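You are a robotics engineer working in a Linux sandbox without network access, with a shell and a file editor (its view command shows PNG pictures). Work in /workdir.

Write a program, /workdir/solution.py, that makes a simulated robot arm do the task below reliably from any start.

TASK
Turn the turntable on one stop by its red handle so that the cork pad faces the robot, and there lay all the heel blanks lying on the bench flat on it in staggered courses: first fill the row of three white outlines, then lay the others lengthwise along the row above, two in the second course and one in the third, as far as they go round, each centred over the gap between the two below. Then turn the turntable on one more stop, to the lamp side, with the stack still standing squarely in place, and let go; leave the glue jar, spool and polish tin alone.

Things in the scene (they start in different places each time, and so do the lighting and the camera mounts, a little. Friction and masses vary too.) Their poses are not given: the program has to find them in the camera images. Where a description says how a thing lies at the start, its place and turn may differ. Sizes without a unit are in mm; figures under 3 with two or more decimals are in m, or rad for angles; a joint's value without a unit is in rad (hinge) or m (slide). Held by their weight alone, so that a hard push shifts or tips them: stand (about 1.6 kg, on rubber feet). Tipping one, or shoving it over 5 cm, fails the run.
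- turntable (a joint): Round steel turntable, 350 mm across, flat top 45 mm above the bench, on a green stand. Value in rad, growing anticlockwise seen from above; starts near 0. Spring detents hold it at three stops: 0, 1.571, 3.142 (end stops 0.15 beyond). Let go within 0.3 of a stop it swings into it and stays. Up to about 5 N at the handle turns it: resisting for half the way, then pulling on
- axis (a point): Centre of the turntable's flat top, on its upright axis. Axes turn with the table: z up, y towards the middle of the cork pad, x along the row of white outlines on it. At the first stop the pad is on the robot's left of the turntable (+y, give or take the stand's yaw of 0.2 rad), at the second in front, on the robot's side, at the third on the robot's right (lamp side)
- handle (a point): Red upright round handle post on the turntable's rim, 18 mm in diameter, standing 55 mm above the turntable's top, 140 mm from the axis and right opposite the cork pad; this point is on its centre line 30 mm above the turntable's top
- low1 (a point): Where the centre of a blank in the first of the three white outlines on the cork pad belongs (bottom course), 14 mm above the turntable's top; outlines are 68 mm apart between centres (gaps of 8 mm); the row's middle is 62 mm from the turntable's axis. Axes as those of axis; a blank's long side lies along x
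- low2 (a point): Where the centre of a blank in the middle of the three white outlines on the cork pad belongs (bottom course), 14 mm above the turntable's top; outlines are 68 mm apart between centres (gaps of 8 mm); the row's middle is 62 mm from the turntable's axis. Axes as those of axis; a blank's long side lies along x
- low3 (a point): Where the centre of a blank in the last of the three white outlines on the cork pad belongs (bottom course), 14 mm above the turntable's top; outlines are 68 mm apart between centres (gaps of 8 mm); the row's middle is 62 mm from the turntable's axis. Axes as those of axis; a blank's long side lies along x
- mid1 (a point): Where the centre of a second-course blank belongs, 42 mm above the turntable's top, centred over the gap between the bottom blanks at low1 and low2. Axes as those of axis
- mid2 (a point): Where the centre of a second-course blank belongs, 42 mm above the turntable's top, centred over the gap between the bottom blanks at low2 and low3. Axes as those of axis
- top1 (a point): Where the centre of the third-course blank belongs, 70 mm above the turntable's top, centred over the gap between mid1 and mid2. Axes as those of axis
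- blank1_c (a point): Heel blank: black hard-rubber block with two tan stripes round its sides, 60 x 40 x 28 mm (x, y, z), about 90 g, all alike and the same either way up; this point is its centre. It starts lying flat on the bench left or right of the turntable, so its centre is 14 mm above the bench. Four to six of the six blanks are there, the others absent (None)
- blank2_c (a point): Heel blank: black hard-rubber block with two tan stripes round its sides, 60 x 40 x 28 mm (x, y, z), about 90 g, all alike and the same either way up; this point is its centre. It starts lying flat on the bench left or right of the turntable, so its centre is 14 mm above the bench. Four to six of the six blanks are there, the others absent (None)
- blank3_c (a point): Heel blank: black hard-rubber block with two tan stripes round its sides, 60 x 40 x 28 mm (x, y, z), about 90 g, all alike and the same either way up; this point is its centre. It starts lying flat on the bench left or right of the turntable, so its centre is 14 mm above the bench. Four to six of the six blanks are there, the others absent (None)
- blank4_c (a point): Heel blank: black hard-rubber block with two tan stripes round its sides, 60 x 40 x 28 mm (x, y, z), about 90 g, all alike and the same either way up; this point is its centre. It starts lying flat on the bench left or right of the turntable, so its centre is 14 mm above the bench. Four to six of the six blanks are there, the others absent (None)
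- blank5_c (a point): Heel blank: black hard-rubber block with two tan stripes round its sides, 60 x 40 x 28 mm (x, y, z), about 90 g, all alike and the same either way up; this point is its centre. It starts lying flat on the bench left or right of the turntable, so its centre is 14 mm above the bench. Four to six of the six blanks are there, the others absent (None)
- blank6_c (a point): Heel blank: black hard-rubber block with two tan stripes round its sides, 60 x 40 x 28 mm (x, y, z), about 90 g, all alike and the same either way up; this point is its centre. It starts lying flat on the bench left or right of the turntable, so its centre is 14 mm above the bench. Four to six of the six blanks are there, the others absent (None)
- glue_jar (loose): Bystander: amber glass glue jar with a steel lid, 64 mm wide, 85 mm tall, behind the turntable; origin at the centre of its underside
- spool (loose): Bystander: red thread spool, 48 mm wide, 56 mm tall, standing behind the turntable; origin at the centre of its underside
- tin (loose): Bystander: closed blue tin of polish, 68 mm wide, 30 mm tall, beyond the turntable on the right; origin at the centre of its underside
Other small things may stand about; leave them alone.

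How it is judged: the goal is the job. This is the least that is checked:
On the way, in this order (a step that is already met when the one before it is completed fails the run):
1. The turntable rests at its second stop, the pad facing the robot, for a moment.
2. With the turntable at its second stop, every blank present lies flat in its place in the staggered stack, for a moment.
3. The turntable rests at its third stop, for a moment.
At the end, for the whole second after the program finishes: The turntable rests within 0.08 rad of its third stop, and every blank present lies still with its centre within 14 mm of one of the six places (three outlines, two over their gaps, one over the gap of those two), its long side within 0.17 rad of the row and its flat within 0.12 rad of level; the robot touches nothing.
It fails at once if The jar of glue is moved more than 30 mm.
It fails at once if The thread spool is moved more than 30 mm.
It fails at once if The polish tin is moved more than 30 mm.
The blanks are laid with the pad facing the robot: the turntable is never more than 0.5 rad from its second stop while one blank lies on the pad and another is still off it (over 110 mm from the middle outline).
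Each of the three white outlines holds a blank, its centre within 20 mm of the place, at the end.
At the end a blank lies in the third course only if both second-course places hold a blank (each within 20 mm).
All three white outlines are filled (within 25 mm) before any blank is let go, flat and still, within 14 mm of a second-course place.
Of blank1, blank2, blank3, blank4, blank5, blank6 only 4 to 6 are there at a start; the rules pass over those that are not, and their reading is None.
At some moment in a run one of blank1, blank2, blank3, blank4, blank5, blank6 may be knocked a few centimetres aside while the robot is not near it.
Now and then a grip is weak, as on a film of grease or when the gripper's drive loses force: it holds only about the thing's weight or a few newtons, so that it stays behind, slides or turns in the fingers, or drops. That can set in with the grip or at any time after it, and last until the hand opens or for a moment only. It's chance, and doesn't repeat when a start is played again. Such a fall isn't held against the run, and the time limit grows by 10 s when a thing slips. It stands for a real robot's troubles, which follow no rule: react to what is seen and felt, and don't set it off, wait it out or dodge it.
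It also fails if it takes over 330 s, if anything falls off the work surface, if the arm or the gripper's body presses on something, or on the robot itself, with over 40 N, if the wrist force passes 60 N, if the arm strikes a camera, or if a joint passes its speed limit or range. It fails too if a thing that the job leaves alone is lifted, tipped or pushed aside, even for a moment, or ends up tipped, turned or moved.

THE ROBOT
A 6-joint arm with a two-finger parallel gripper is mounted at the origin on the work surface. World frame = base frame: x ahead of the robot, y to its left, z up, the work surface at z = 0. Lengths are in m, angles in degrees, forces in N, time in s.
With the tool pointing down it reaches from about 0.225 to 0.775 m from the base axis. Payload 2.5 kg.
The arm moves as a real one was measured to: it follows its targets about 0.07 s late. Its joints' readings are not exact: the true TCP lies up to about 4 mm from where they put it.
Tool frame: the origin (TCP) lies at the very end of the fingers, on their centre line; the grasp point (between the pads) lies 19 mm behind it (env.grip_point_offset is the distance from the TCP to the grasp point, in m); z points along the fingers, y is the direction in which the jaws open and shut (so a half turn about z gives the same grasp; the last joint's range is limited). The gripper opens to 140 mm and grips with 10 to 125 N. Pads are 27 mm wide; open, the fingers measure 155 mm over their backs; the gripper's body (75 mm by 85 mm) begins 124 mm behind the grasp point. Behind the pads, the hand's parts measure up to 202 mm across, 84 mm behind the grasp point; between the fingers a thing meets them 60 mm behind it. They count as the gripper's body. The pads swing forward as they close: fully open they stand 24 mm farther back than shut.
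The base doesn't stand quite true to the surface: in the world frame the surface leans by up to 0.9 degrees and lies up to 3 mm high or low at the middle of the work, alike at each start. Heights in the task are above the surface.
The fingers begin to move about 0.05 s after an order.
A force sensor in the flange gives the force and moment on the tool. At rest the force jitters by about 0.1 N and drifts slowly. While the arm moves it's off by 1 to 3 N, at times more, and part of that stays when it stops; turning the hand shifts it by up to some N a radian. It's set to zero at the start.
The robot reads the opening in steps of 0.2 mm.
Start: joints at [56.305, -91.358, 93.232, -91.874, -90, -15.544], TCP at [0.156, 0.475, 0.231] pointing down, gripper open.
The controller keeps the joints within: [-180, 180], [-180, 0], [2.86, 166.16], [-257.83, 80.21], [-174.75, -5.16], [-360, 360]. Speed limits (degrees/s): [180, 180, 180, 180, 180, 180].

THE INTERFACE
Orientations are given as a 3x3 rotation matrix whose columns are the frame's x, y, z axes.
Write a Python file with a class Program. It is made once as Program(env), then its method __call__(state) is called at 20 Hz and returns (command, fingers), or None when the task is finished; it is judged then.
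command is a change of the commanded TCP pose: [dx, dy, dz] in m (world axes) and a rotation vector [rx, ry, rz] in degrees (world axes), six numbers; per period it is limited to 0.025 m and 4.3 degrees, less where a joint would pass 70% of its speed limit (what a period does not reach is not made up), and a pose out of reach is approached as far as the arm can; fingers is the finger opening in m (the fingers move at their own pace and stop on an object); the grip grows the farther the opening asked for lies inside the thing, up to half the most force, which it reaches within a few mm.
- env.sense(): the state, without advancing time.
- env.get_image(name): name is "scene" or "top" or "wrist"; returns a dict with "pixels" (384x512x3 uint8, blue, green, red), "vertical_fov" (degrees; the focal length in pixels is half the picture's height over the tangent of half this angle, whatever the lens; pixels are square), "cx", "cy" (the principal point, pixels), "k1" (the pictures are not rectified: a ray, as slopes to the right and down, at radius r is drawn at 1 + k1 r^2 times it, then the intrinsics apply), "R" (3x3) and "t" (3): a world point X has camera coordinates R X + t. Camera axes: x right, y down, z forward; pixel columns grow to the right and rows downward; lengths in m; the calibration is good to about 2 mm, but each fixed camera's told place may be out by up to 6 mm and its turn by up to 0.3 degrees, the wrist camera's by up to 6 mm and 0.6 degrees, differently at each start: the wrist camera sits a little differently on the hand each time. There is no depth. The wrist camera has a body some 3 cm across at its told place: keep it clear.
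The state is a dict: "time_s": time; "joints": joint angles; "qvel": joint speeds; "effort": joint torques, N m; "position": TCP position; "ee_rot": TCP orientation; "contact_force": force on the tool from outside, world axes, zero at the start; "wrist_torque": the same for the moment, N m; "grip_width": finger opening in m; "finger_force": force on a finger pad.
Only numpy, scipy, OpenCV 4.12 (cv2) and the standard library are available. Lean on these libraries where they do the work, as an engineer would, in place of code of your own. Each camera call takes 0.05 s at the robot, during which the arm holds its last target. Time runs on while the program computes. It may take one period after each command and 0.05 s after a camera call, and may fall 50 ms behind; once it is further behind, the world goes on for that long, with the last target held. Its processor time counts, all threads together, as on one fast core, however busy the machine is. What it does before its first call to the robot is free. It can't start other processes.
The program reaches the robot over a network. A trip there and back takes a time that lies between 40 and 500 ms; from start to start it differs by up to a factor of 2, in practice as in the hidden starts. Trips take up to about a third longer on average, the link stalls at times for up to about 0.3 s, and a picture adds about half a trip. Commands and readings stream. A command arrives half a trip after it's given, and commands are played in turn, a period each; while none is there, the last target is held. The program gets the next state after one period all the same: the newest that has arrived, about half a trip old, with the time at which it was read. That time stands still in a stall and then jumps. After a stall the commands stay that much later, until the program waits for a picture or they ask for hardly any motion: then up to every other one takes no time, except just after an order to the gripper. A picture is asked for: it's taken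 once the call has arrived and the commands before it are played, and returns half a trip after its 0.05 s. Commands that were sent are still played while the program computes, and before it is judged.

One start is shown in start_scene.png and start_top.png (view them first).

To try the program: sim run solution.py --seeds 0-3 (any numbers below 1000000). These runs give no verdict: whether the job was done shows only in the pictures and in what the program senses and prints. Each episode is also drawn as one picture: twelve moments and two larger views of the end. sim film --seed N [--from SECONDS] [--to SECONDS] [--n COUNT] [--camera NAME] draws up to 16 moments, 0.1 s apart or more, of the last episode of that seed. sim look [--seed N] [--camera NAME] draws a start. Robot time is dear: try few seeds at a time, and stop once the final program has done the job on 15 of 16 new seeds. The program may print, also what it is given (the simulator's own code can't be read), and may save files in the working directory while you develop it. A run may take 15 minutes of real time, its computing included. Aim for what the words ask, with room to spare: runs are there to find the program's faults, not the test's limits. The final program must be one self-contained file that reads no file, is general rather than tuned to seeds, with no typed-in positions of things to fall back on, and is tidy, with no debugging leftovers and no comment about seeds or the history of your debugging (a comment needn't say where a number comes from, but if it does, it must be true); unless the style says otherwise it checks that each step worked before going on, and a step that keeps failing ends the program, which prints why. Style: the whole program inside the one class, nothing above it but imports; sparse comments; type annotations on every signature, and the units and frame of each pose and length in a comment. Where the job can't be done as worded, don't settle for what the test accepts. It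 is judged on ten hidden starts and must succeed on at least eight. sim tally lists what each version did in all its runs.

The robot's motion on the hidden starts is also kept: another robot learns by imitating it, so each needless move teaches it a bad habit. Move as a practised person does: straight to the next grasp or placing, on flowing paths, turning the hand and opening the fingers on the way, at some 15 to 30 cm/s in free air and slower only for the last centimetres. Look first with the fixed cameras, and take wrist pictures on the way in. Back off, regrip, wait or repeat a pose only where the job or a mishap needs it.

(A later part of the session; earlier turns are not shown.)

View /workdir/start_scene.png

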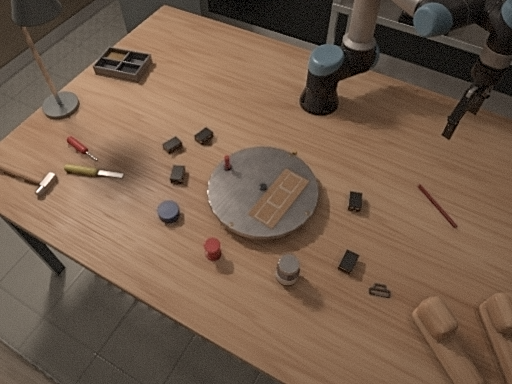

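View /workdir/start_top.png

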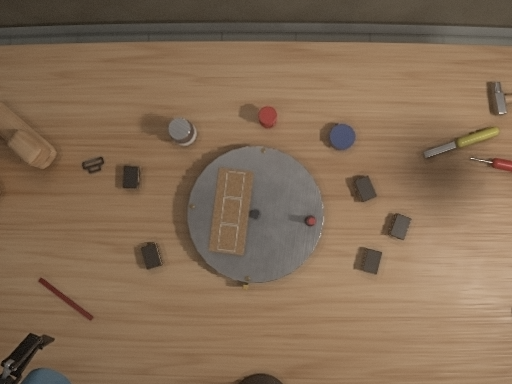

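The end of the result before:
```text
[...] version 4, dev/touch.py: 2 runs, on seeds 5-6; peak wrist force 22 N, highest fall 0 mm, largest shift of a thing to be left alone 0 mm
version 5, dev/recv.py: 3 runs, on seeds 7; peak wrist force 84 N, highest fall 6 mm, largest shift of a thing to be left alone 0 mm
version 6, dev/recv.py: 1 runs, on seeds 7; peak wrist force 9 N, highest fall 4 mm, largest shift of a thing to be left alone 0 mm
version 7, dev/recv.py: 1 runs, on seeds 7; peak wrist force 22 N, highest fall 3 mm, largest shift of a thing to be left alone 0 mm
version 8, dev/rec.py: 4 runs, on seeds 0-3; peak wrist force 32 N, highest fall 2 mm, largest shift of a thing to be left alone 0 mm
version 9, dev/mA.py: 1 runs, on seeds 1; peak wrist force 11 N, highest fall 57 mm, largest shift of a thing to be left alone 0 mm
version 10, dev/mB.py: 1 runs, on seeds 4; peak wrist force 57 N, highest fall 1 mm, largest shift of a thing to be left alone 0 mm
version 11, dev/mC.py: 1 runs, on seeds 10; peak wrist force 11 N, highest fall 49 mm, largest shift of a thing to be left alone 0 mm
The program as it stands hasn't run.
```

```bash
cd /workdir && cat -n solution.py | sed -n '256,300p;774,904p'
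```

```bash
cd /workdir && cat -n solution.py | sed -n '1098,1250p'
```

```text
   256	    def lay(self, held: Record) -> Steps:
   257	        """Carries the held blank to the stack; False if it has to go to the bench instead."""
   258	        if held.slot is None:
   259	            return False
   260	        for _ in range(3):
   261	            xy, yaw = self.inspection_spot(held)
   262	            floor = max(0.13, self.slot_pose(held.slot)[2, 3] + 0.04)
   263	            if not (yield from self.travel(xy, yaw, self.opening, floor, self.empty_handed)):
   264	                break
   265	            square = self.inspect(held)
   266	            if self.empty_handed():
   267	                break
   268	            slots = self.open_slots(held.axis)
   269	            if not (square and slots and len(self.blanks) == self.count - 1):
   270	                return False
   271	            held.slot = held.slot if held.slot in slots else slots[0]
   272	            if (yield from self.lower_into_slot(held)):
   273	                self.blanks.append(self.Blank(self.slot_pose(held.slot)))
   274	                yield from self.let_go(self.opening + 0.014)
   275	                return True
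   276	            if self.empty_handed():
   277	                break
   278	            print("The blank met something above its place.")
   279	            yield from self.back_off()
   280	        else:
   281	            return False
   282	        print("The blank slipped out of the fingers.")
   283	        return True
   284	
   285	    def lower_into_slot(self, held: Record) -> Steps:
   286	        place = self.slot_pose(held.slot)
   287	        goal = np.r_[0.0, 0.0, 0.0, self.nearest_yaw(self.grip_posture(place, held.axis)[3]), 0.0, 0.0]
   288	        goal[:3] = place[:3, 3] + [0, 0, 0.0005] - (self.hand(goal) @ held.pose)[:3, 3]
   289	        bumped = self.bump_guard()
   290	
   291	        def trouble() -> bool:
   292	            return self.empty_handed() or (self.posture[2] < goal[2] + 0.04 and bumped())
   293	
   294	        above = goal + [0, 0, self.SIZE[2] + 0.014, 0, 0, 0]
   295	        if (yield from self.move([(above, self.FAST), (goal, self.SLOW)], trouble)):
   296	            yield from self.wait(0.8, self.arrived)
   297	        return not self.empty_handed() and max(self.posture[2], self.sensed_posture()[2]) < goal[2] + 0.01
   298	
   299	    def inspect(self, held: Record) -> bool:
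   300	        """Measures table, stack and held blank in one wrist picture; False if the blank sits askew."""
   774	    def finger_mask(self, view: Record) -> np.ndarray:
   775	        half = self.state["grip_width"] / 2
   776	        tip = -self.tip_setback(2 * half)  # m, tool frame, as are the parts
   777	        pad = [(z, self.FINGER_WIDTH / 2, half, half + self.FINGER_THICKNESS) for z in (tip, tip - 0.065)]
   778	        pin = [(z, 0.018, half + 0.004, half + 0.013) for z in (tip - 0.062, tip - 0.075)]
   779	        links = [(tip - 0.068, 0.0135, half + 0.001, half + 0.034), (-0.165, 0.017, 0.009, 0.06)]
   780	        body = [(-0.15, 0.02, 0.0, 0.04)]
   781	        parts = [self.loft(part, side) for part in (pad, pin, links, body) for side in (-1, 1)]
   782	        return self.silhouettes(view, [self.apply(view.hand, part) for part in parts], 0.002)
   783	
   784	    def arm_mask(self, view: Record) -> np.ndarray:
   785	        pan, lift, elbow = np.radians(self.state["joints"][:3])
   786	        out, aside, up = self.spin(pan).T
   787	        shoulder = 0.1625 * up
   788	        bend = shoulder + 0.425 * (np.cos(lift) * out - np.sin(lift) * up)
   789	        wrist = bend + 0.392 * (np.cos(lift + elbow) * out - np.sin(lift + elbow) * up)
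   790	        chain = [0 * up, shoulder, shoulder + 0.138 * aside, bend + 0.138 * aside, bend, wrist,
   791	                 wrist + 0.133 * aside, self.apply(view.hand, -0.40 * up), self.apply(view.hand, -0.24 * up)]
   792	        links = self.silhouettes(view, [np.array(pair) for pair in zip(chain, chain[1:])], 0.075)
   793	        half = self.state["grip_width"] / 2
   794	        # m, tool frame; with room for a held blank and for the wrist camera
   795	        sections = ((0.01, 0.032, -half - 0.01, half + 0.01), (-0.11, 0.04, -half - 0.05, half + 0.05),
   796	                    (-0.24, 0.045, -0.045, 0.045))
   797	        gripper = np.vstack([self.loft(sections, 1), self.mount[:3, 3] + self.CORNERS])
   798	        return links | self.silhouettes(view, [self.apply(view.hand, gripper)], 0.01)
   799	
   800	    # ---------------------------------------------------------------- seeing the turntable
   801	
   802	    def survey(self) -> None:
   803	        """Finds the turntable, the blanks and the bystanders with the top camera."""
   804	        self.mount = np.linalg.inv(self.hand(self.posture)) @ self.look("wrist").camera
   805	        view, cell = self.look("top"), 0.005
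   806	        grid = np.moveaxis(np.mgrid[0.1:0.95:cell, -0.45:0.45:cell], 0, -1)
   807	        grid = np.dstack([grid, np.full(grid.shape[:2], self.TABLE_TOP)])
   808	        grey = np.float32(np.abs(self.sample(view, view.warmth, grid)) < 0.45 * np.median(view.warmth))
   809	        n = round(self.TABLE_RADIUS / cell)
   810	        beyond = np.hypot(*np.mgrid[-n - 5:n + 6, -n - 5:n + 6]) - n
   811	        match = cv2.filter2D(grey, -1, -np.sign(beyond) * (np.abs(beyond) < 5), borderType=cv2.BORDER_CONSTANT)
   812	        axis = grid[np.unravel_index(match.argmax(), match.shape)]
   813	        sight = self.fit_table(view, self.scan_bearing(view, np.r_[axis[:2], np.pi / 2]), free_height=True)
   814	        if sight is None:
   815	            raise self.Stuck("the turntable is not to be seen")
   816	        self.table = sight.table
   817	        self.mark_blanks(view)
   818	        for pixel in self.blobs(view, 9, 0.3):
   819	            for fit in self.explain([view], pixel, self.RESTS[:1], [0.0]):
   820	                # The jar's grey lid is lighter than a blank and not of its shape.
   821	                shade = np.median(view.shade[self.silhouettes(view, [self.top(fit.pose)])])
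   822	                if fit.gain > 1000e-6 and fit.score > max(0.7, 0.5 + 0.5 * shade):
   823	                    self.blanks.append(self.Blank(fit.pose))
   824	        self.count = len(self.blanks)
   825	        if not 4 <= self.count <= len(self.SLOTS):
   826	            raise self.Stuck(f"{self.count} blanks are to be seen, not four to six")
   827	        self.find_bystanders(view)
   828	
   829	    def scan_bearing(self, view: Record, table: np.ndarray) -> np.ndarray:
   830	        """The table pose turned to where the pad's free margins look most like cork."""
   831	        margins = np.array(list(product(np.linspace(-0.1, 0.1, 21), self.ROW + np.array([-0.037, 0.037]),
   832	                                        [self.TABLE_TOP])))  # m, table frame
   833	        options = table + np.outer(np.arange(-np.pi, np.pi, 0.03), [0, 0, 1])
   834	        points = np.array([self.apply(self.table_frame(option), margins) for option in options])
   835	        cork = (self.sample(view, view.warmth, points) - 25) * self.sample(view, view.known, points)
   836	        return options[cork.sum(1).argmax()]
   837	
   838	    def fit_table(self, view: Record, table: np.ndarray, free_height: bool = False,
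   839	                  hidden: Sequence[np.ndarray] = ()) -> Optional[Record]:
   840	        """Fits the edges of the rim and the pad; the rise is how much higher the camera is than told."""
   841	        # m, table frame; the normals point from steel to wood or cork
   842	        edge = self.rim(0.0007, 0.05)[:, :2]
   843	        normals, rim_points = edge / np.linalg.norm(edge, axis=1, keepdims=True), len(edge)
   844	        for axis, side in product((0, 1), (-1, 1)):
   845	            along = np.arange(0.008 - self.PAD_HALF[1 - axis], self.PAD_HALF[1 - axis] - 0.007, 0.005)
   846	            outward = side * np.eye(2)[axis]
   847	            edge = np.vstack([edge, np.outer(along, np.eye(2)[1 - axis]) + outward * self.PAD_HALF + [0, self.ROW]])
   848	            normals = np.vstack([normals, np.tile(-outward, (len(along), 1))])
   849	        on_pad = np.arange(len(edge)) >= rim_points
   850	        clear = view.known & ~self.silhouettes(view, [self.corners(b.pose) for b in self.blanks], 0.002)
   851	        clear = np.float32(clear & ~self.silhouettes(view, hidden, 0.008))
   852	
   853	        def misses(x: np.ndarray) -> np.ndarray:
   854	            found = self.apply(np.linalg.inv(self.table_frame(x)), self.unproject(view, pixels, self.TABLE_TOP - x[3]))
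   855	            gaps = ((found[:, :2] - edge[good]) * normals[good]).sum(1)
   856	            return np.r_[gaps, x[3] * (0.1 if free_height else 10.0)]
   857	
   858	        guess = np.r_[table, 0.0]
   859	        for reach in (0.028, 0.012, 0.007) if free_height else (0.02, 0.007):
   860	            offsets, spacing = np.linspace(-reach, reach, 61, retstep=True)
   861	            lines = edge[:, None] + normals[:, None] * offsets[:, None]
   862	            lines = np.dstack([lines, np.full(lines.shape[:2], self.TABLE_TOP - guess[3])])
   863	            points = self.apply(self.table_frame(guess), lines)
   864	            slope = ndimage.gaussian_filter1d(self.sample(view, view.warmth, points), 0.0015 / spacing, 1, order=1,
   865	                                              mode="nearest") / spacing
   866	            slope *= ndimage.minimum_filter1d(self.sample(view, clear, points) > 0.99, round(0.006 / spacing), 1)
   867	            best = slope.argmax(1)
   868	            good = (slope.max(1) > 2000) & (best > 3) & (best < 57)
   869	            if (good & on_pad).sum() < 20 or (good & ~on_pad).sum() < 20:
   870	                return None
   871	            pixels = self.project(view, points[good, best[good]])
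   872	            guess = least_squares(misses, guess, loss="soft_l1", f_scale=reach / 12, x_scale=[1, 1, 8, 1], max_nfev=6).x
   873	        hits = np.abs(misses(guess)[:-1]) < 0.002
   874	        if hits[on_pad[good]].sum() < 20 or hits.mean() < 0.6:
   875	            return None
   876	        return Record(view=view, table=guess[:3], rise=guess[3])
   877	
   878	    def start_calibration(self, overview: np.ndarray, sight: Record) -> None:
   879	        """Compares the first wrist sight of the table with its pose as the top camera has it."""
   880	        self.mount_fix[2] = -sight.rise
   881	        self.clues = [0.2 * np.array([0, 0, 1, 0, 0, 0]), 0.2 * np.array([0, 0, 0, 1, 0, 0]),
   882	                      0.08 * np.array([0, 0, 0, 0, 1, overview[2] - sight.table[2]])]
   883	        self.calibrate(sight)
   884	        self.camera_shift["top"][:2] = self.table[:2] - overview[:2]
   885	        for blank in self.blanks:
   886	            blank.pose[:3, 3] += self.camera_shift["top"]
   887	        for points in self.bystanders:
   888	            points += self.camera_shift["top"]
   889	
   890	    def calibrate(self, sight: Record, holding_handle: bool = False) -> None:
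   891	        """Corrects the wrist camera's mount so that all its sights agree on where the table's axis is."""
   892	        hand, used = sight.view.hand, self.mount_fix[[0, 1, 3]]
   893	        away = sight.table[:2] - hand[:2, 3]
   894	        effect = np.c_[hand[:2, :2], [-away[1], away[0]]]
   895	        self.clues += list(np.c_[np.eye(2), -effect, sight.table[:2] - effect @ used])
   896	        if holding_handle:
   897	            handle = self.apply(self.table_frame(sight.table), np.array([0.0, -self.HANDLE_RADIUS, self.TABLE_TOP]))
   898	            self.clues.append(np.array([0, 0, 0, 1, 0, used[1] - self.apply(np.linalg.inv(hand), handle)[1]]))
   899	        clues = np.array(self.clues)
   900	        self.mount_fix[[0, 1, 3]] = found = np.linalg.lstsq(clues[:, :5], clues[:, 5], rcond=None)[0][2:]
   901	        self.move_table(sight.table + np.vstack([effect, [0, 0, 1]]) @ (found - used))
   902	
   903	    # ---------------------------------------------------------------- seeing the blanks
   904
```

```text
  1098	        return True
  1099	
  1100	    def blobs(self, view: Record, most: int, level: float) -> list[np.ndarray]:
  1101	        """The pixels at the middle of the densest marked patches that no known blank explains."""
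  1102	        reach = np.array(list(product((0.17, 0.8), (-0.5, 0.5), (0.0, 0.03))))
  1103	        spare = view.known & (view.name == "wrist" or self.silhouettes(view, [reach]))
  1104	        spare &= ~self.silhouettes(view, [self.corners(b.pose) for b in self.blanks], 0.002)
  1105	        size = 2 * self.pixel_size(view, self.unproject(view, view.centre, 0.04)[0])
  1106	        heat, found = cv2.GaussianBlur(np.float32(view.bridged * spare)[::2, ::2], (0, 0), 0.012 / size), []
  1107	        while len(found) < most and heat.max() > level:
  1108	            pixel = cv2.minMaxLoc(heat)[3]
  1109	            cv2.circle(heat, pixel, round(0.045 / size), 0, -1)
  1110	            found.append(2.0 * np.array(pixel))
  1111	        return found
  1112	
  1113	    def explain(self, views: Sequence[Record], pixel: np.ndarray, rests: Sequence = RESTS,
  1114	                supports: Sequence[float] = (0.0, SIZE[2], *(TABLE_TOP + SIZE[2] * np.arange(3)))) -> list[Record]:
  1115	        """The plausible ways for a blank to rest at a pixel of the first view, on supports of the given heights."""
  1116	        fits, turns = [], np.outer(np.arange(1, 6) * np.pi / 6, [0, 0, 0, 1])
  1117	        for *angles, belief in rests:
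  1118	            rotation = self.spin(self.table[2]) @ Rotation.from_euler("YX", angles).as_matrix()
  1119	            height = np.abs(rotation[2]) @ self.SIZE
  1120	            for support in supports:
  1121	                pose = self.pose(self.unproject(views[0], pixel, support + height)[0] - [0, 0, height / 2], rotation)
  1122	                if self.held_up(pose, support, 0.025):
  1123	                    fit = self.fit_blank(views, pose, self.blanks, starts=turns)
  1124	                    fit.gain *= belief
  1125	                    if fit.score > 0.55 and self.held_up(fit.pose, support, 0.0) and not self.clashes(fit.pose, self.blanks):
  1126	                        fits.append(fit)
  1127	            if any(fit.score > 0.93 and fit.gain > 1700e-6 * len(views) for fit in fits):
  1128	                break
  1129	        return fits
  1130	
  1131	    def clashes(self, pose: np.ndarray, others: Sequence[Blank], share: float = 0.15) -> bool:
  1132	        return any(abs(b.pose[2, 3] - pose[2, 3]) < 0.022 and self.overlap(b.pose, pose) > share for b in others)
  1133	
  1134	    def held_up(self, pose: np.ndarray, support: float, slack: float) -> bool:
  1135	        """Whether the bench, the turntable or another blank has its top at that height under a blank."""
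  1136	        radius = np.linalg.norm(pose[:2, 3] - self.table[:2])
  1137	        if support == 0.0:
  1138	            return radius > self.TABLE_RADIUS - slack and 0.22 < np.hypot(*pose[:2, 3]) < 0.78 and abs(pose[1, 3]) < 0.52
  1139	        if support == self.TABLE_TOP:
  1140	            return radius < self.TABLE_RADIUS + 0.005 + slack
  1141	        tops = [self.top(b.pose)[:, :2] for b in self.blanks if abs(self.corners(b.pose)[:, 2].max() - support) < 0.005
  1142	                and np.linalg.norm(b.pose[:2, 3] - pose[:2, 3]) < 0.06 + slack]
  1143	        return bool(tops) and self.outside(np.vstack(tops), pose[None, :2, 3])[0] < 0.002 + slack
  1144	
  1145	    def find_bystanders(self, view: Record) -> None:
  1146	        """Takes whatever else is not wood for an obstacle; bulky things but the tin count as tall as the jar."""
  1147	        odd = ((np.abs(view.colour - 1) > 0.45) | (view.marks > 0.5)) & view.known
  1148	        odd &= self.silhouettes(view, [np.array(list(product((0.17, 0.88), (-0.56, 0.56), (0.0,))))])
  1149	        odd &= ~self.silhouettes(view, [self.on_table(self.rim())] + [self.corners(b.pose) for b in self.blanks], 0.007)
  1150	        size = self.pixel_size(view, self.on_table([0.0, 0.0, 0.0]))
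  1151	        labels, n = ndimage.label(odd)
  1152	        thickness = cv2.distanceTransform(np.uint8(odd), cv2.DIST_L2, 3) * 2 * size
  1153	        for blob in (labels == k for k in range(1, n + 1)):
  1154	            if blob.sum() * size ** 2 > 200e-6:
  1155	                tall = thickness[blob].max() > 0.036 and np.median(view.colour[blob]) > -0.3
  1156	                grown = cv2.dilate(np.uint8(blob), np.ones((3, 3)), iterations=2 if tall else 1)
  1157	                self.bystanders.append(self.unproject(view, np.argwhere(grown)[::2, ::-1], 0.085 if tall else 0.03))
```

```bash
cd /workdir && for s in 3 7 ; do (sim run dev/rec.py --seeds $s > dev/o$s.txt 2>&1 &) ; done; sim run dev/mB.py --seeds 4 > dev/o4.txt 2>&1; sleep 20; tail -n 60 dev/o3.txt dev/o7.txt dev/o4.txt
```

```text
==> dev/o3.txt <==
seed 3: ran (72.89 s, 2.33 s of it while the program computed)
  peaks (forces smoothed over 0.04 s; joint_speed as a share of its limit): {'wrist_N': 28.43, 'joint_speed': 0.58}
  printed:
    /workdir/dev/run_2568.pkl
    40.0 #18 inspect [[487, -4, 87]] -> [([444, 49, 69], False)] [0, 1, 2]
    43.9 #19 approach [[443, 48, 69]] -> [([440, 48, 65], False)] [0, 1, 2, 3]
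    43.9 pick [440.3  48.4  51. ] ax 0 margin 6.4 slot None corr [-3.3 -0.7] sure False F 26.6
    Putting the blank on the bench to take it afresh.
    57.9 search 4 5
    58.5 #21 look_for_blanks [] -> [([462, 299, 14], True)] [0, 1, 2, 3]
    Done: 5 blanks stacked and the turntable at its third stop.
    fix [  0.5   1.2  -0.  -15.4] top [-1.4  0.5  0. ]
seed 3 drawn, picture: /workdir/pics/film_30_3.png
1 run

==> dev/o7.txt <==
seed 7: ran (61.43 s, 1.25 s of it while the program computed)
  peaks (forces smoothed over 0.04 s; joint_speed as a share of its limit): {'wrist_N': 8.51, 'joint_speed': 0.53}
  printed:
    /workdir/dev/run_7047.pkl
    9.0 pick [500.7 220.8   6. ] ax 0 margin 11.0 slot 2 corr [3.3 2.9] sure True F 13.3
    37.8 #17 pick [[490, 98, 59]] -> [([461, 88, 59], True)] [0, 1]
    The stack needs mending first.
    36.5 pick [ 547.1 -355.6    6. ] ax 1 margin 11.0 slot 4 corr [-0.1 -0.3] sure True F 0.0
    Done: 5 blanks stacked and the turntable at its third stop.
    fix [  1.4   1.7  -1.1 -20.2] top [-1.1 -1.7  0. ]
seed 7 drawn, picture: /workdir/pics/film_28_7.png
1 run

==> dev/o4.txt <==
seed 4: ran (121.52 s, 9.31 s of it while the program computed)
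  peaks (forces smoothed over 0.04 s; joint_speed as a share of its limit): {'wrist_N': 6.1, 'joint_speed': 0.62}
  printed:
    /workdir/dev/run_194.pkl
    46.9 ** pushed 0 0
    50.3 #20 pick [[434, -25, 59], [440, 9, 87]] -> [([398, -15, 59], False), ([425, 26, 87], True)] [1, 2]
    The stack needs mending first.
    49.1 pick [403. 364.   6.] ax 1 margin 11.0 slot 5 corr [0.  0.4] sure True F 0.0
    53.0 #21 approach [[424, 28, 87]] -> [([429, 26, 87], True)] [1, 2]
    53.0 pick [428.6  26.1  79. ] ax 1 margin 9.7 slot None corr [ 3.3 -0.2] sure True F 16.8
    Putting the blank on the bench to take it afresh.
    59.3 #23 approach [[397, -14, 59], [300, 180, 16]] -> [([287, 166, 14], True), ([396, -17, 59], False)] [1, 2]
    84.0 ** pushed 5 90
    85.1 #32 view_table [[447, 42, 115]] -> [([442, 15, 115], True)] [0, 1, 2, 3, 4]
    87.0 #33 approach [[440, 15, 115]] -> [] [0, 1, 2, 3, 4]
    87.0 search 5 6
    98.3 search 5 6
    102.6 #48 approach [[434, 17, 115]] -> [] [0, 1, 2, 3, 4]
    102.6 search 5 6
    114.5 search 5 6
    118.5 #63 approach [[434, 17, 115]] -> [] [0, 1, 2, 3, 4]
    118.5 search 5 6
    Traceback (most recent call last):
      File "/workdir/dev/rec.py", line 47, in __call__
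        try: r=super().__call__(st)
               ~~~~~~~~~~~~~~~~^^^^
      File "/workdir/solution.py", line 84, in __call__
        return next(self.job, None)
      File "/workdir/solution.py", line 99, in run
        yield from self.build_stack()
      File "/workdir/solution.py", line 176, in build_stack
        yield from self.search()
      File "/workdir/dev/rec.py", line 44, in search
        print('%.1f search'%s.state['time_s'],len(s.blanks),s.count); yield from super().search()
                                                                      ^^^^^^^^^^^^^^^^^^^^^^^^^^^
      File "/workdir/solution.py", line 349, in search
        if self.look_for_blanks() or (self.find_blank([self.observe("scene")]) and len(self.blanks) == self.count):
                                                       ~~~~~~~~~~~~^^^^^^^^^
      File "/workdir/solution.py", line 727, in observe
        view = self.look(name)
      File "/workdir/dev/rec.py", line 13, in look
        s.close_shot(); b=s.snap()
        ~~~~~~~~~~~~^^
      File "/workdir/dev/rec.py", line 23, in close_shot
        for x in s.shots[s.done:]: pickle.dump(x,s.f)
                                   ~~~~~~~~~~~^^^^^^^
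    OSError: [Errno 27] File too large
    
    fix [ -1.6   0.1  -7.1 -22. ] top [ 1.1 -7.1  0. ]
seed 4 drawn, picture: /workdir/pics/film_29_4.png
1 run
```

View /workdir/pics/film_30_3.png

```bash
cd /workdir && cat dev/off0.py | head -60; python dev/replay.py 194 "[(32,33),46,47,48]"
```

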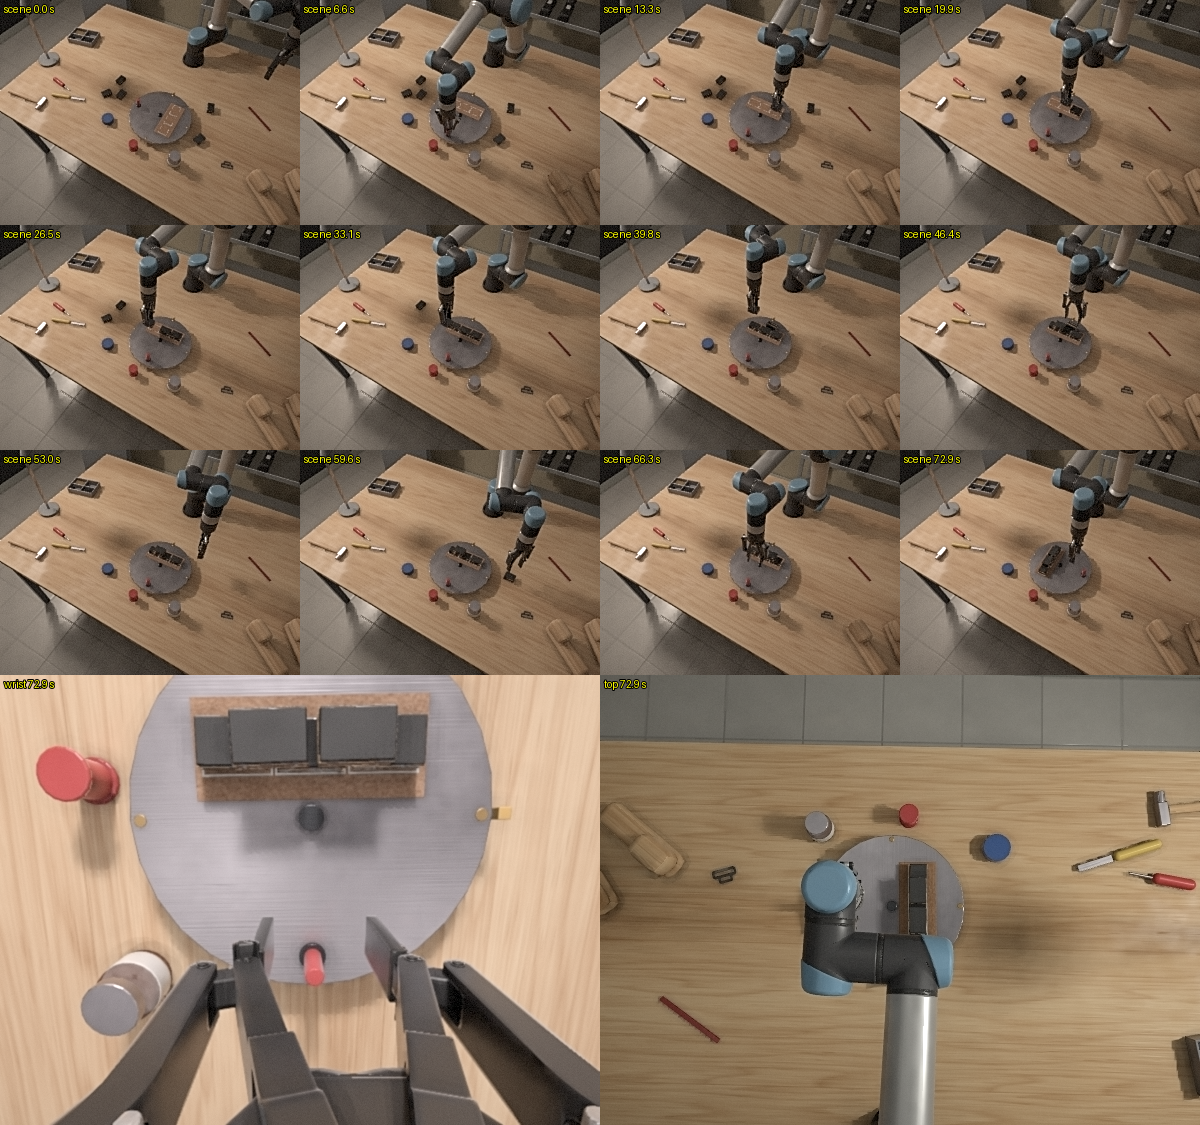

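```text
import sys,time; sys.path[:0]=['/workdir','/workdir/dev']
import pickle,numpy as np,cv2,glob
from solution import Program
np.set_printoptions(precision=3,suppress=True,linewidth=200)
class Env:
    def __init__(s,d): s.d=d
    def get_image(s,n): return s.d[n]
    def sense(s): return s.d['st']
def draw(p,v,pix,k=2):
    im=cv2.resize(pix,None,fx=k,fy=k,interpolation=cv2.INTER_CUBIC)
    kn=cv2.resize(np.uint8(v.known),None,fx=k,fy=k,interpolation=cv2.INTER_NEAREST)
    cv2.drawContours(im,cv2.findContours(1-kn,cv2.RETR_LIST,cv2.CHAIN_APPROX_NONE)[0],-1,(255,0,255),1)
    def poly(P,c,hull=True):
        u=np.int32(np.round(((p.project(v,P)+.5)*k-.5)*16)); cv2.polylines(im,[cv2.convexHull(u) if hull else u],True,c,1,cv2.LINE_AA,4)
    for b in p.blanks: poly(p.top(b.pose),(0,255,0) if b.sure else (0,0,255))
    a=np.linspace(0,2*np.pi,90); poly(p.on_table(np.c_[.175*np.cos(a),.175*np.sin(a),a*0+.045]),(255,255,0),False)
    poly(p.on_table([(x,.062+y,.045) for x in(-.108,.108) for y in(-.045,.045)]),(255,255,0))
    return im

def load(n):
    f=open(n if '/' in n else 'dev/run_%s.pkl'%n,'rb'); o=[]
    try:
        while 1: o.append(pickle.load(f))
    except EOFError: return o
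def restore(s,when='after'):
    p=Program(Env({s['name']:s['shot'],'st':s['state']})); p.__dict__.update(s[when]); import copy; p.camera_shift=copy.deepcopy(p.camera_shift); p.mount_fix=p.mount_fix.copy(); p.clues=list(p.clues); p.blanks=[p.Blank(*b) for b in p.blanks]; p.state=s['state']; p.posture=s['posture']; return p
if __name__=='__main__':
  for f in sorted(glob.glob('dev/s[0-9]*.pkl')):
    d=pickle.load(open(f,'rb')); p=Program(Env(d)); p.state=d['st']; p.posture=p.sensed_posture()
    F=[]; fb=p.fit_blank
    def spy(vs,*a,**k):
        r=fb(vs,*a,**k)
        if 'passes' not in k: F.append((r.score,r.gain*1e6,np.median(vs[0].shade[p.silhouettes(vs[0],[p.top(r.pose)])])))
        return r
    p.fit_blank=spy
    t=time.process_time(); p.survey(); t=time.process_time()-t
    print(f,round(t,2),p.count,[round(b[0,2],3).item() for b in p.bystanders],' '.join('(%.2f %d %.2f)'%x for x in F if x[0]>.6))
Traceback (most recent call last):
  File "/workdir/dev/replay.py", line 3, in <module>
    shots=load(sys.argv[1]); o=[]
  File "/workdir/dev/off0.py", line 23, in load
    while 1: o.append(pickle.load(f))
                      ~~~~~~~~~~~^^^
_pickle.UnpicklingError: pickle data was truncated
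```

```bash
cd /workdir && sed -i 's/except EOFError: return o/except Exception: return o/' dev/off0.py && python dev/replay.py 194 "[(32,33),34,37,39,46,47,48,23]"
```

View /workdir/dev/a.png

```text
32 view_table 0.29s [c z59 s0.98 v0.5 g1279 i102] [c z87 s0.98 v0.4 g365 i83] [c z59 s0.99 v0.4 g1169 i61] [c z87 s0.79 v0.4 g391 i59] [c z115 s0.97 v0.9 g894 i575] [c z59 s0.98 v0.5 g1279 i102] [c z87 s0.98 v0.9 g944 i146] [c z59 s0.99 v0.4 g1169 i61] [c z115 s0.96 v0.9 g899 i0] => 6 [0, 1, 2, 3, 4] [[441, 15, 115]]
33 approach 0.71s [c z59 s0.99 v0.5 g1325 i11] [c z87 s0.96 v0.9 g259 i9] [c z59 s0.99 v0.3 g670 i6] [c z115 s0.96 v0.9 g75 i3] [c z87 s0.93 v0.9 g254 i12] [c z59 s0.99 v0.3 g769 i6] [c z87 s0.99 v0.9 g386 i55] [e z92 s0.98 v0.9 g97 i594] [e z121 s0.99 v0.9 g92 i709] [e z103 s0.95 v0.9 g90 i34] [e z92 s0.97 v0.9 g85 i478] [e z121 s0.97 v0.9 g85 i623] => 5 [0, 1, 2, 3, 4] []
34 look_for_blanks 0.33s [c z59 s0.99 v0.5 g1326 i13] [c z87 s0.92 v0.9 g254 i11] [c z59 s0.99 v0.3 g776 i8] [c z87 s0.99 v0.9 g393 i56] [e z92 s0.97 v0.9 g103 i501] [e z103 s0.95 v0.9 g94 i36] [e z121 s0.97 v0.9 g86 i615] [e z131 s0.92 v0.9 g61 i1] [e z86 s0.97 v0.6 g16 i611] => 5 [0, 1, 2, 3, 4] []
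37 look_for_blanks 0.09s [c z59 s0.99 v0.5 g1407 i24] => 5 [0, 1, 2, 3, 4] []
39 look_for_blanks 0.07s [c z59 s0.99 v0.5 g1316 i54] [c z87 s0.95 v0.3 g385 i70] => 5 [0, 1, 2, 3, 4] []
46 look_for_blanks 0.35s [c z59 s0.94 v0.6 g1478 i243] [c z87 s0.98 v1.0 g237 i10] [c z59 s0.96 v0.6 g1277 i37] [c z87 s0.99 v1.0 g248 i3] [e z30 s0.55 v1.0 g-269 i18] [e z74 s0.53 v1.0 g-289 i29] [e z30 s0.56 v1.0 g-293 i5] [e z74 s0.54 v1.0 g-322 i2] [e z20 s0.54 v1.0 g-485 i509] => 5 [0, 1, 2, 3, 4] []
47 search 0.55s [f z115 s0.91 v1.0 g1315 i0] [e z115 s0.91 v1.0 g1315 i656] [e z92 s0.87 v1.0 g1279 i525] [e z121 s0.87 v1.0 g1233 i515] [e z96 s0.96 v1.0 g1171 i504] [e z96 s0.93 v1.0 g1132 i311] => 6 [0, 1, 2, 3, 4] [[434, 17, 115]]
48 approach 0.81s [c z59 s0.99 v0.5 g1309 i9] [c z87 s0.98 v0.9 g275 i10] [c z59 s0.99 v0.3 g629 i11] [c z115 s0.97 v0.9 g143 i448] [c z87 s0.93 v0.9 g267 i10] [c z59 s0.99 v0.3 g790 i11] [c z87 s0.98 v0.9 g447 i60] [e z92 s0.96 v0.9 g116 i450] [e z115 s0.97 v0.9 g115 i904] [e z92 s0.98 v0.9 g106 i556] [e z121 s0.98 v0.9 g96 i666] [e z103 s0.97 v0.9 g92 i165] => 5 [0, 1, 2, 3, 4] []
23 approach 0.38s [c z59 s0.88 v0.9 g2390 i143] [c z59 s0.98 v0.5 g1269 i151] [c z59 s0.94 v0.5 g1240 i14] [c z87 s0.98 v0.9 g513 i79] [c z16 s0.97 v0.9 g2453 i1474] [f z14 s0.98 v0.9 g2516 i0] [c z14 s0.98 v0.9 g2516 i0] [f z59 s0.88 v0.9 g2375 i13] [c z59 s0.99 v0.5 g1269 i151] [c z87 s0.98 v0.9 g513 i79] [c z59 s0.88 v0.9 g2371 i5] [e z14 s0.98 v0.9 g2514 i970] [e z59 s0.88 v0.9 g2394 i913] [e z68 s0.95 v0.9 g1979 i894] [e z65 s0.65 v0.9 g1613 i509] [e z96 s0.85 v0.9 g1403 i796] => 6 [1, 2] [[450, 76, 87], [403, 364, 14], [287, 166, 14], [396, -17, 59]]
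```

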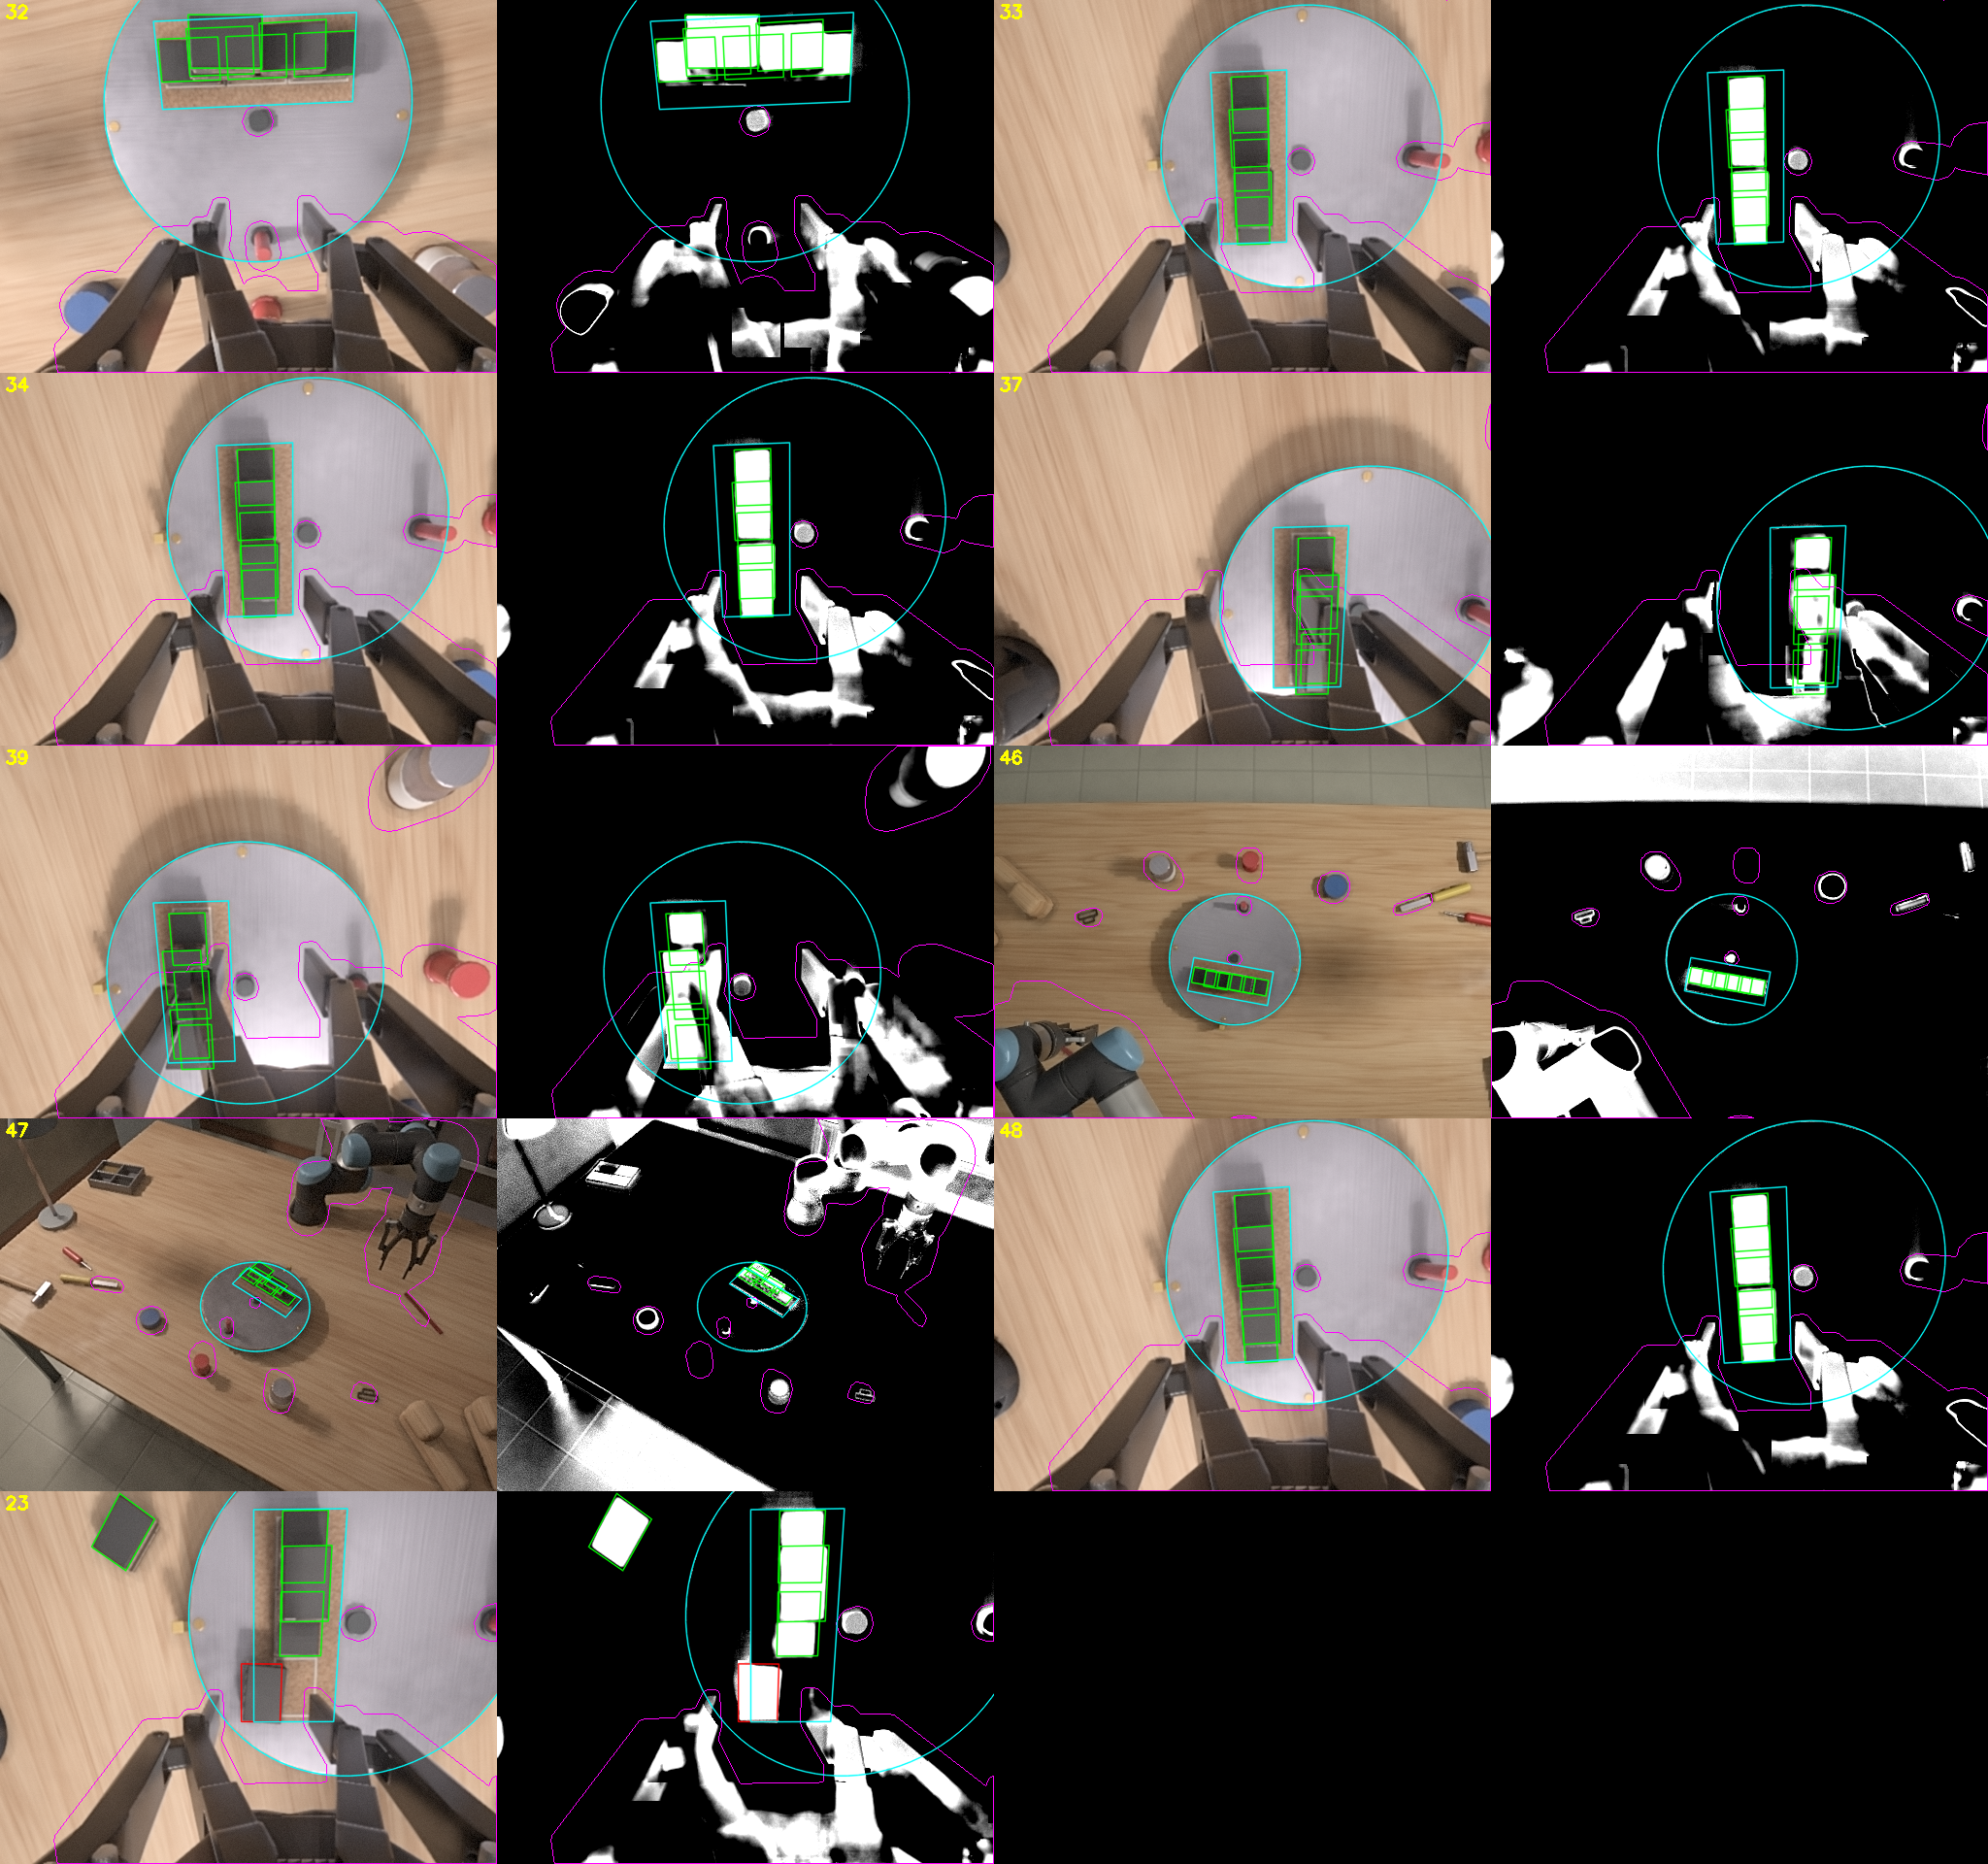

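```bash
cd /workdir && PYTHONPATH=dev python - <<'E'
from ed import edit
edit([
(("        across = self.table[2] + np.pi / 2\n","            if self.look_for_blanks():\n                return\n\n    def look_for"),
'''        # xy, yaw, z: facing each side of the stack, then clear of the top camera's view on either side of the bench
        for xy, yaw, z in ((self.on_table([0.0, self.ROW - 0.125, 0.0])[:2], self.table[2], 0.17),
                           (self.on_table([0.0, self.ROW + 0.125, 0.0])[:2], self.table[2] - np.pi, 0.17),
                           (np.array([0.33, -0.38]), 0.0, 0.2), (np.array([0.33, 0.38]), np.pi, 0.2)):
            yield from self.travel(xy, yaw, self.opening, z)
'''),
('''        unclear = fit.close_up and not (blank.sure and fit.good) and blank not in self.filled().values()
''','''        # Seen from above, a raised blank in line with the row does not stand out from it.
        borne_out = blank.sure and (fit.good or raised and fit.score > 0.88)
        unclear = fit.close_up and not borne_out and blank not in self.filled().values()
'''),
])
E
python dev/replay.py 194 "[(32,33),(47,48)]"; grep -n "self.mount\b" solution.py | head -3; python - <<'E'
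import sys; sys.path.insert(0,'/workdir/dev')
from off0 import *
s=load('194'); print(s[5]['before']['mount'])
E
```

```text
32 view_table 0.37s [c z59 s0.98 v0.5 g1279 i102] [c z87 s0.98 v0.4 g365 i83] [c z59 s0.99 v0.4 g1169 i61] [c z87 s0.79 v0.4 g391 i59] [c z115 s0.97 v0.9 g894 i575] [c z59 s0.98 v0.5 g1279 i102] [c z87 s0.98 v0.9 g944 i146] [c z59 s0.99 v0.4 g1169 i61] [c z115 s0.96 v0.9 g899 i0] => 6 [0, 1, 2, 3, 4] [[441, 15, 115]]
33 approach 0.14s [c z59 s0.99 v0.5 g1325 i11] [c z87 s0.96 v0.9 g259 i9] [c z59 s0.99 v0.3 g670 i6] [c z115 s0.96 v0.9 g75 i3] => 6 [0, 1, 2, 3, 4] [[440, 15, 115]]
47 search 0.58s [f z115 s0.91 v1.0 g1315 i0] [e z115 s0.91 v1.0 g1315 i656] [e z92 s0.87 v1.0 g1279 i525] [e z121 s0.87 v1.0 g1233 i515] [e z96 s0.96 v1.0 g1171 i504] [e z96 s0.93 v1.0 g1132 i311] => 6 [0, 1, 2, 3, 4] [[434, 17, 115]]
48 approach 0.77s [c z59 s0.99 v0.5 g1309 i9] [c z87 s0.98 v0.9 g275 i10] [c z59 s0.99 v0.3 g629 i11] [c z115 s0.97 v0.9 g143 i448] [c z87 s0.93 v0.9 g267 i10] [c z59 s0.99 v0.3 g790 i11] [c z87 s0.98 v0.9 g447 i60] [e z92 s0.96 v0.9 g116 i450] [e z115 s0.97 v0.9 g115 i904] [e z92 s0.98 v0.9 g106 i556] [e z121 s0.98 v0.9 g96 i666] [e z103 s0.97 v0.9 g92 i165] => 5 [0, 1, 2, 3, 4] []
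68:        self.mount = np.eye(4)  # the wrist camera's told pose; m, tool frame
306:        sag = min(slide[2] - 0.003, drift[0] * abs(self.mount[2, 3] / self.mount[0, 3]))
708:            hand = camera @ np.linalg.inv(self.mount)
[[ 0.    -0.976 -0.216  0.072]
 [ 1.     0.    -0.    -0.013]
 [ 0.    -0.216  0.976 -0.223]
 [ 0.     0.     0.     1.   ]]
```

```bash
cd /workdir && python dev/replay.py 2568 "[(17,18,19)]"; cat dev/margins.py
```

```text
17 pick 0.64s [c z59 s0.84 v1.0 g2628 i92] [c z59 s0.85 v0.9 g1883 i562] [c z59 s0.97 v0.6 g1251 i48] [c z87 s0.84 v1.0 g1033 i778] [e z68 s0.98 v1.0 g1369 i867] [e z68 s0.98 v1.0 g1368 i871] [e z64 s0.88 v1.0 g1328 i852] [e z96 s0.99 v1.0 g1317 i865] [e z96 s0.98 v1.0 g1316 i863] => 4 [0, 1, 2, 3] []
18 inspect 0.88s [< z138 s0.99 v0.8 g2026 i14] [< z136 s0.99 v0.8 g2029 i17] [c z59 s0.94 v0.7 g2176 i68] [c z59 s0.83 v0.5 g1389 i33] [c z59 s0.99 v0.3 g752 i90] [c z87 s0.83 v0.8 g-155 i566] [f z68 s0.97 v1.0 g1595 i0] [c z59 s0.99 v0.7 g2130 i53] [c z59 s0.97 v0.9 g2427 i9] [c z59 s0.98 v0.8 g1925 i192] [c z68 s0.97 v1.0 g1585 i0] [e z68 s0.97 v1.0 g1352 i613] [e z68 s0.97 v1.0 g1349 i639] [e z68 s0.97 v1.0 g1331 i2146] [e z65 s0.93 v0.9 g1247 i559] [e z65 s0.93 v0.9 g1209 i1793] => 4 [0, 1, 2] [[444, 49, 69]]
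19 approach 5.69s [c z59 s0.96 v0.9 g2351 i43] [c z59 s0.80 v0.9 g2022 i29] [c z59 s0.90 v0.9 g2672 i60] [c z68 s0.87 v0.9 g1377 i0] [f z68 s0.86 v0.9 g1376 i14] [c z59 s0.96 v0.9 g2318 i42] [c z59 s0.80 v0.9 g1965 i31] [c z59 s0.90 v0.9 g2672 i60] [c z68 s0.86 v0.9 g1431 i12] [e z68 s0.92 v0.9 g2537 i588] [e z68 s0.90 v1.0 g2460 i545] [e z65 s0.77 v0.9 g2328 i940] [e z68 s0.83 v1.0 g2062 i3562] [e z65 s0.67 v0.9 g1916 i3553] => 4 [0, 1, 2] [[444, 48, 69]]
from off0 import *
# margins of the checks on laid blanks, in views where nothing was changed
R=[]
for n in sys.argv[1:]:
  for i,s in enumerate(load(n)):
    if s['by'] in('pick','inspect','approach','view_table') and 'after' in s:
        if len(s['after']['blanks'])<len(s['before']['blanks'])-(s['by']=='approach'): continue
        p=restore(s,'before'); H=np.linalg.inv(p.hand(s['posture']))@s['fits'][0]['start'] if s['by']=='inspect' else None
        v=p.observe(s['name'],H)
        if H is not None: v.known&=~p.silhouettes(v,[p.corners(v.hand@H)],.004)
        for k,b in p.filled().items():
            f=p.check(v,b)
            if hasattr(f,'seen') and f.seen>0:
                d=np.linalg.norm((f.pose-b.pose)[:3,3])*1e3
                if f.doubt or f.gain-f.improvement<0 or f.improvement>(300e-6 if s['name']=='wrist' else 600e-6) or f.score<.8 and f.misfit>250e-6: print(n,i,s['by'],k,'d%.1f s%.2f v%.2f g%d i%d m%d'%(d,f.score,f.seen,f.gain*1e6,f.improvement*1e6,f.misfit*1e6),'DOUBT' if f.doubt else '')
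                if s['by']=='view_table': R.append(d)
print(np.round(R,1))
```

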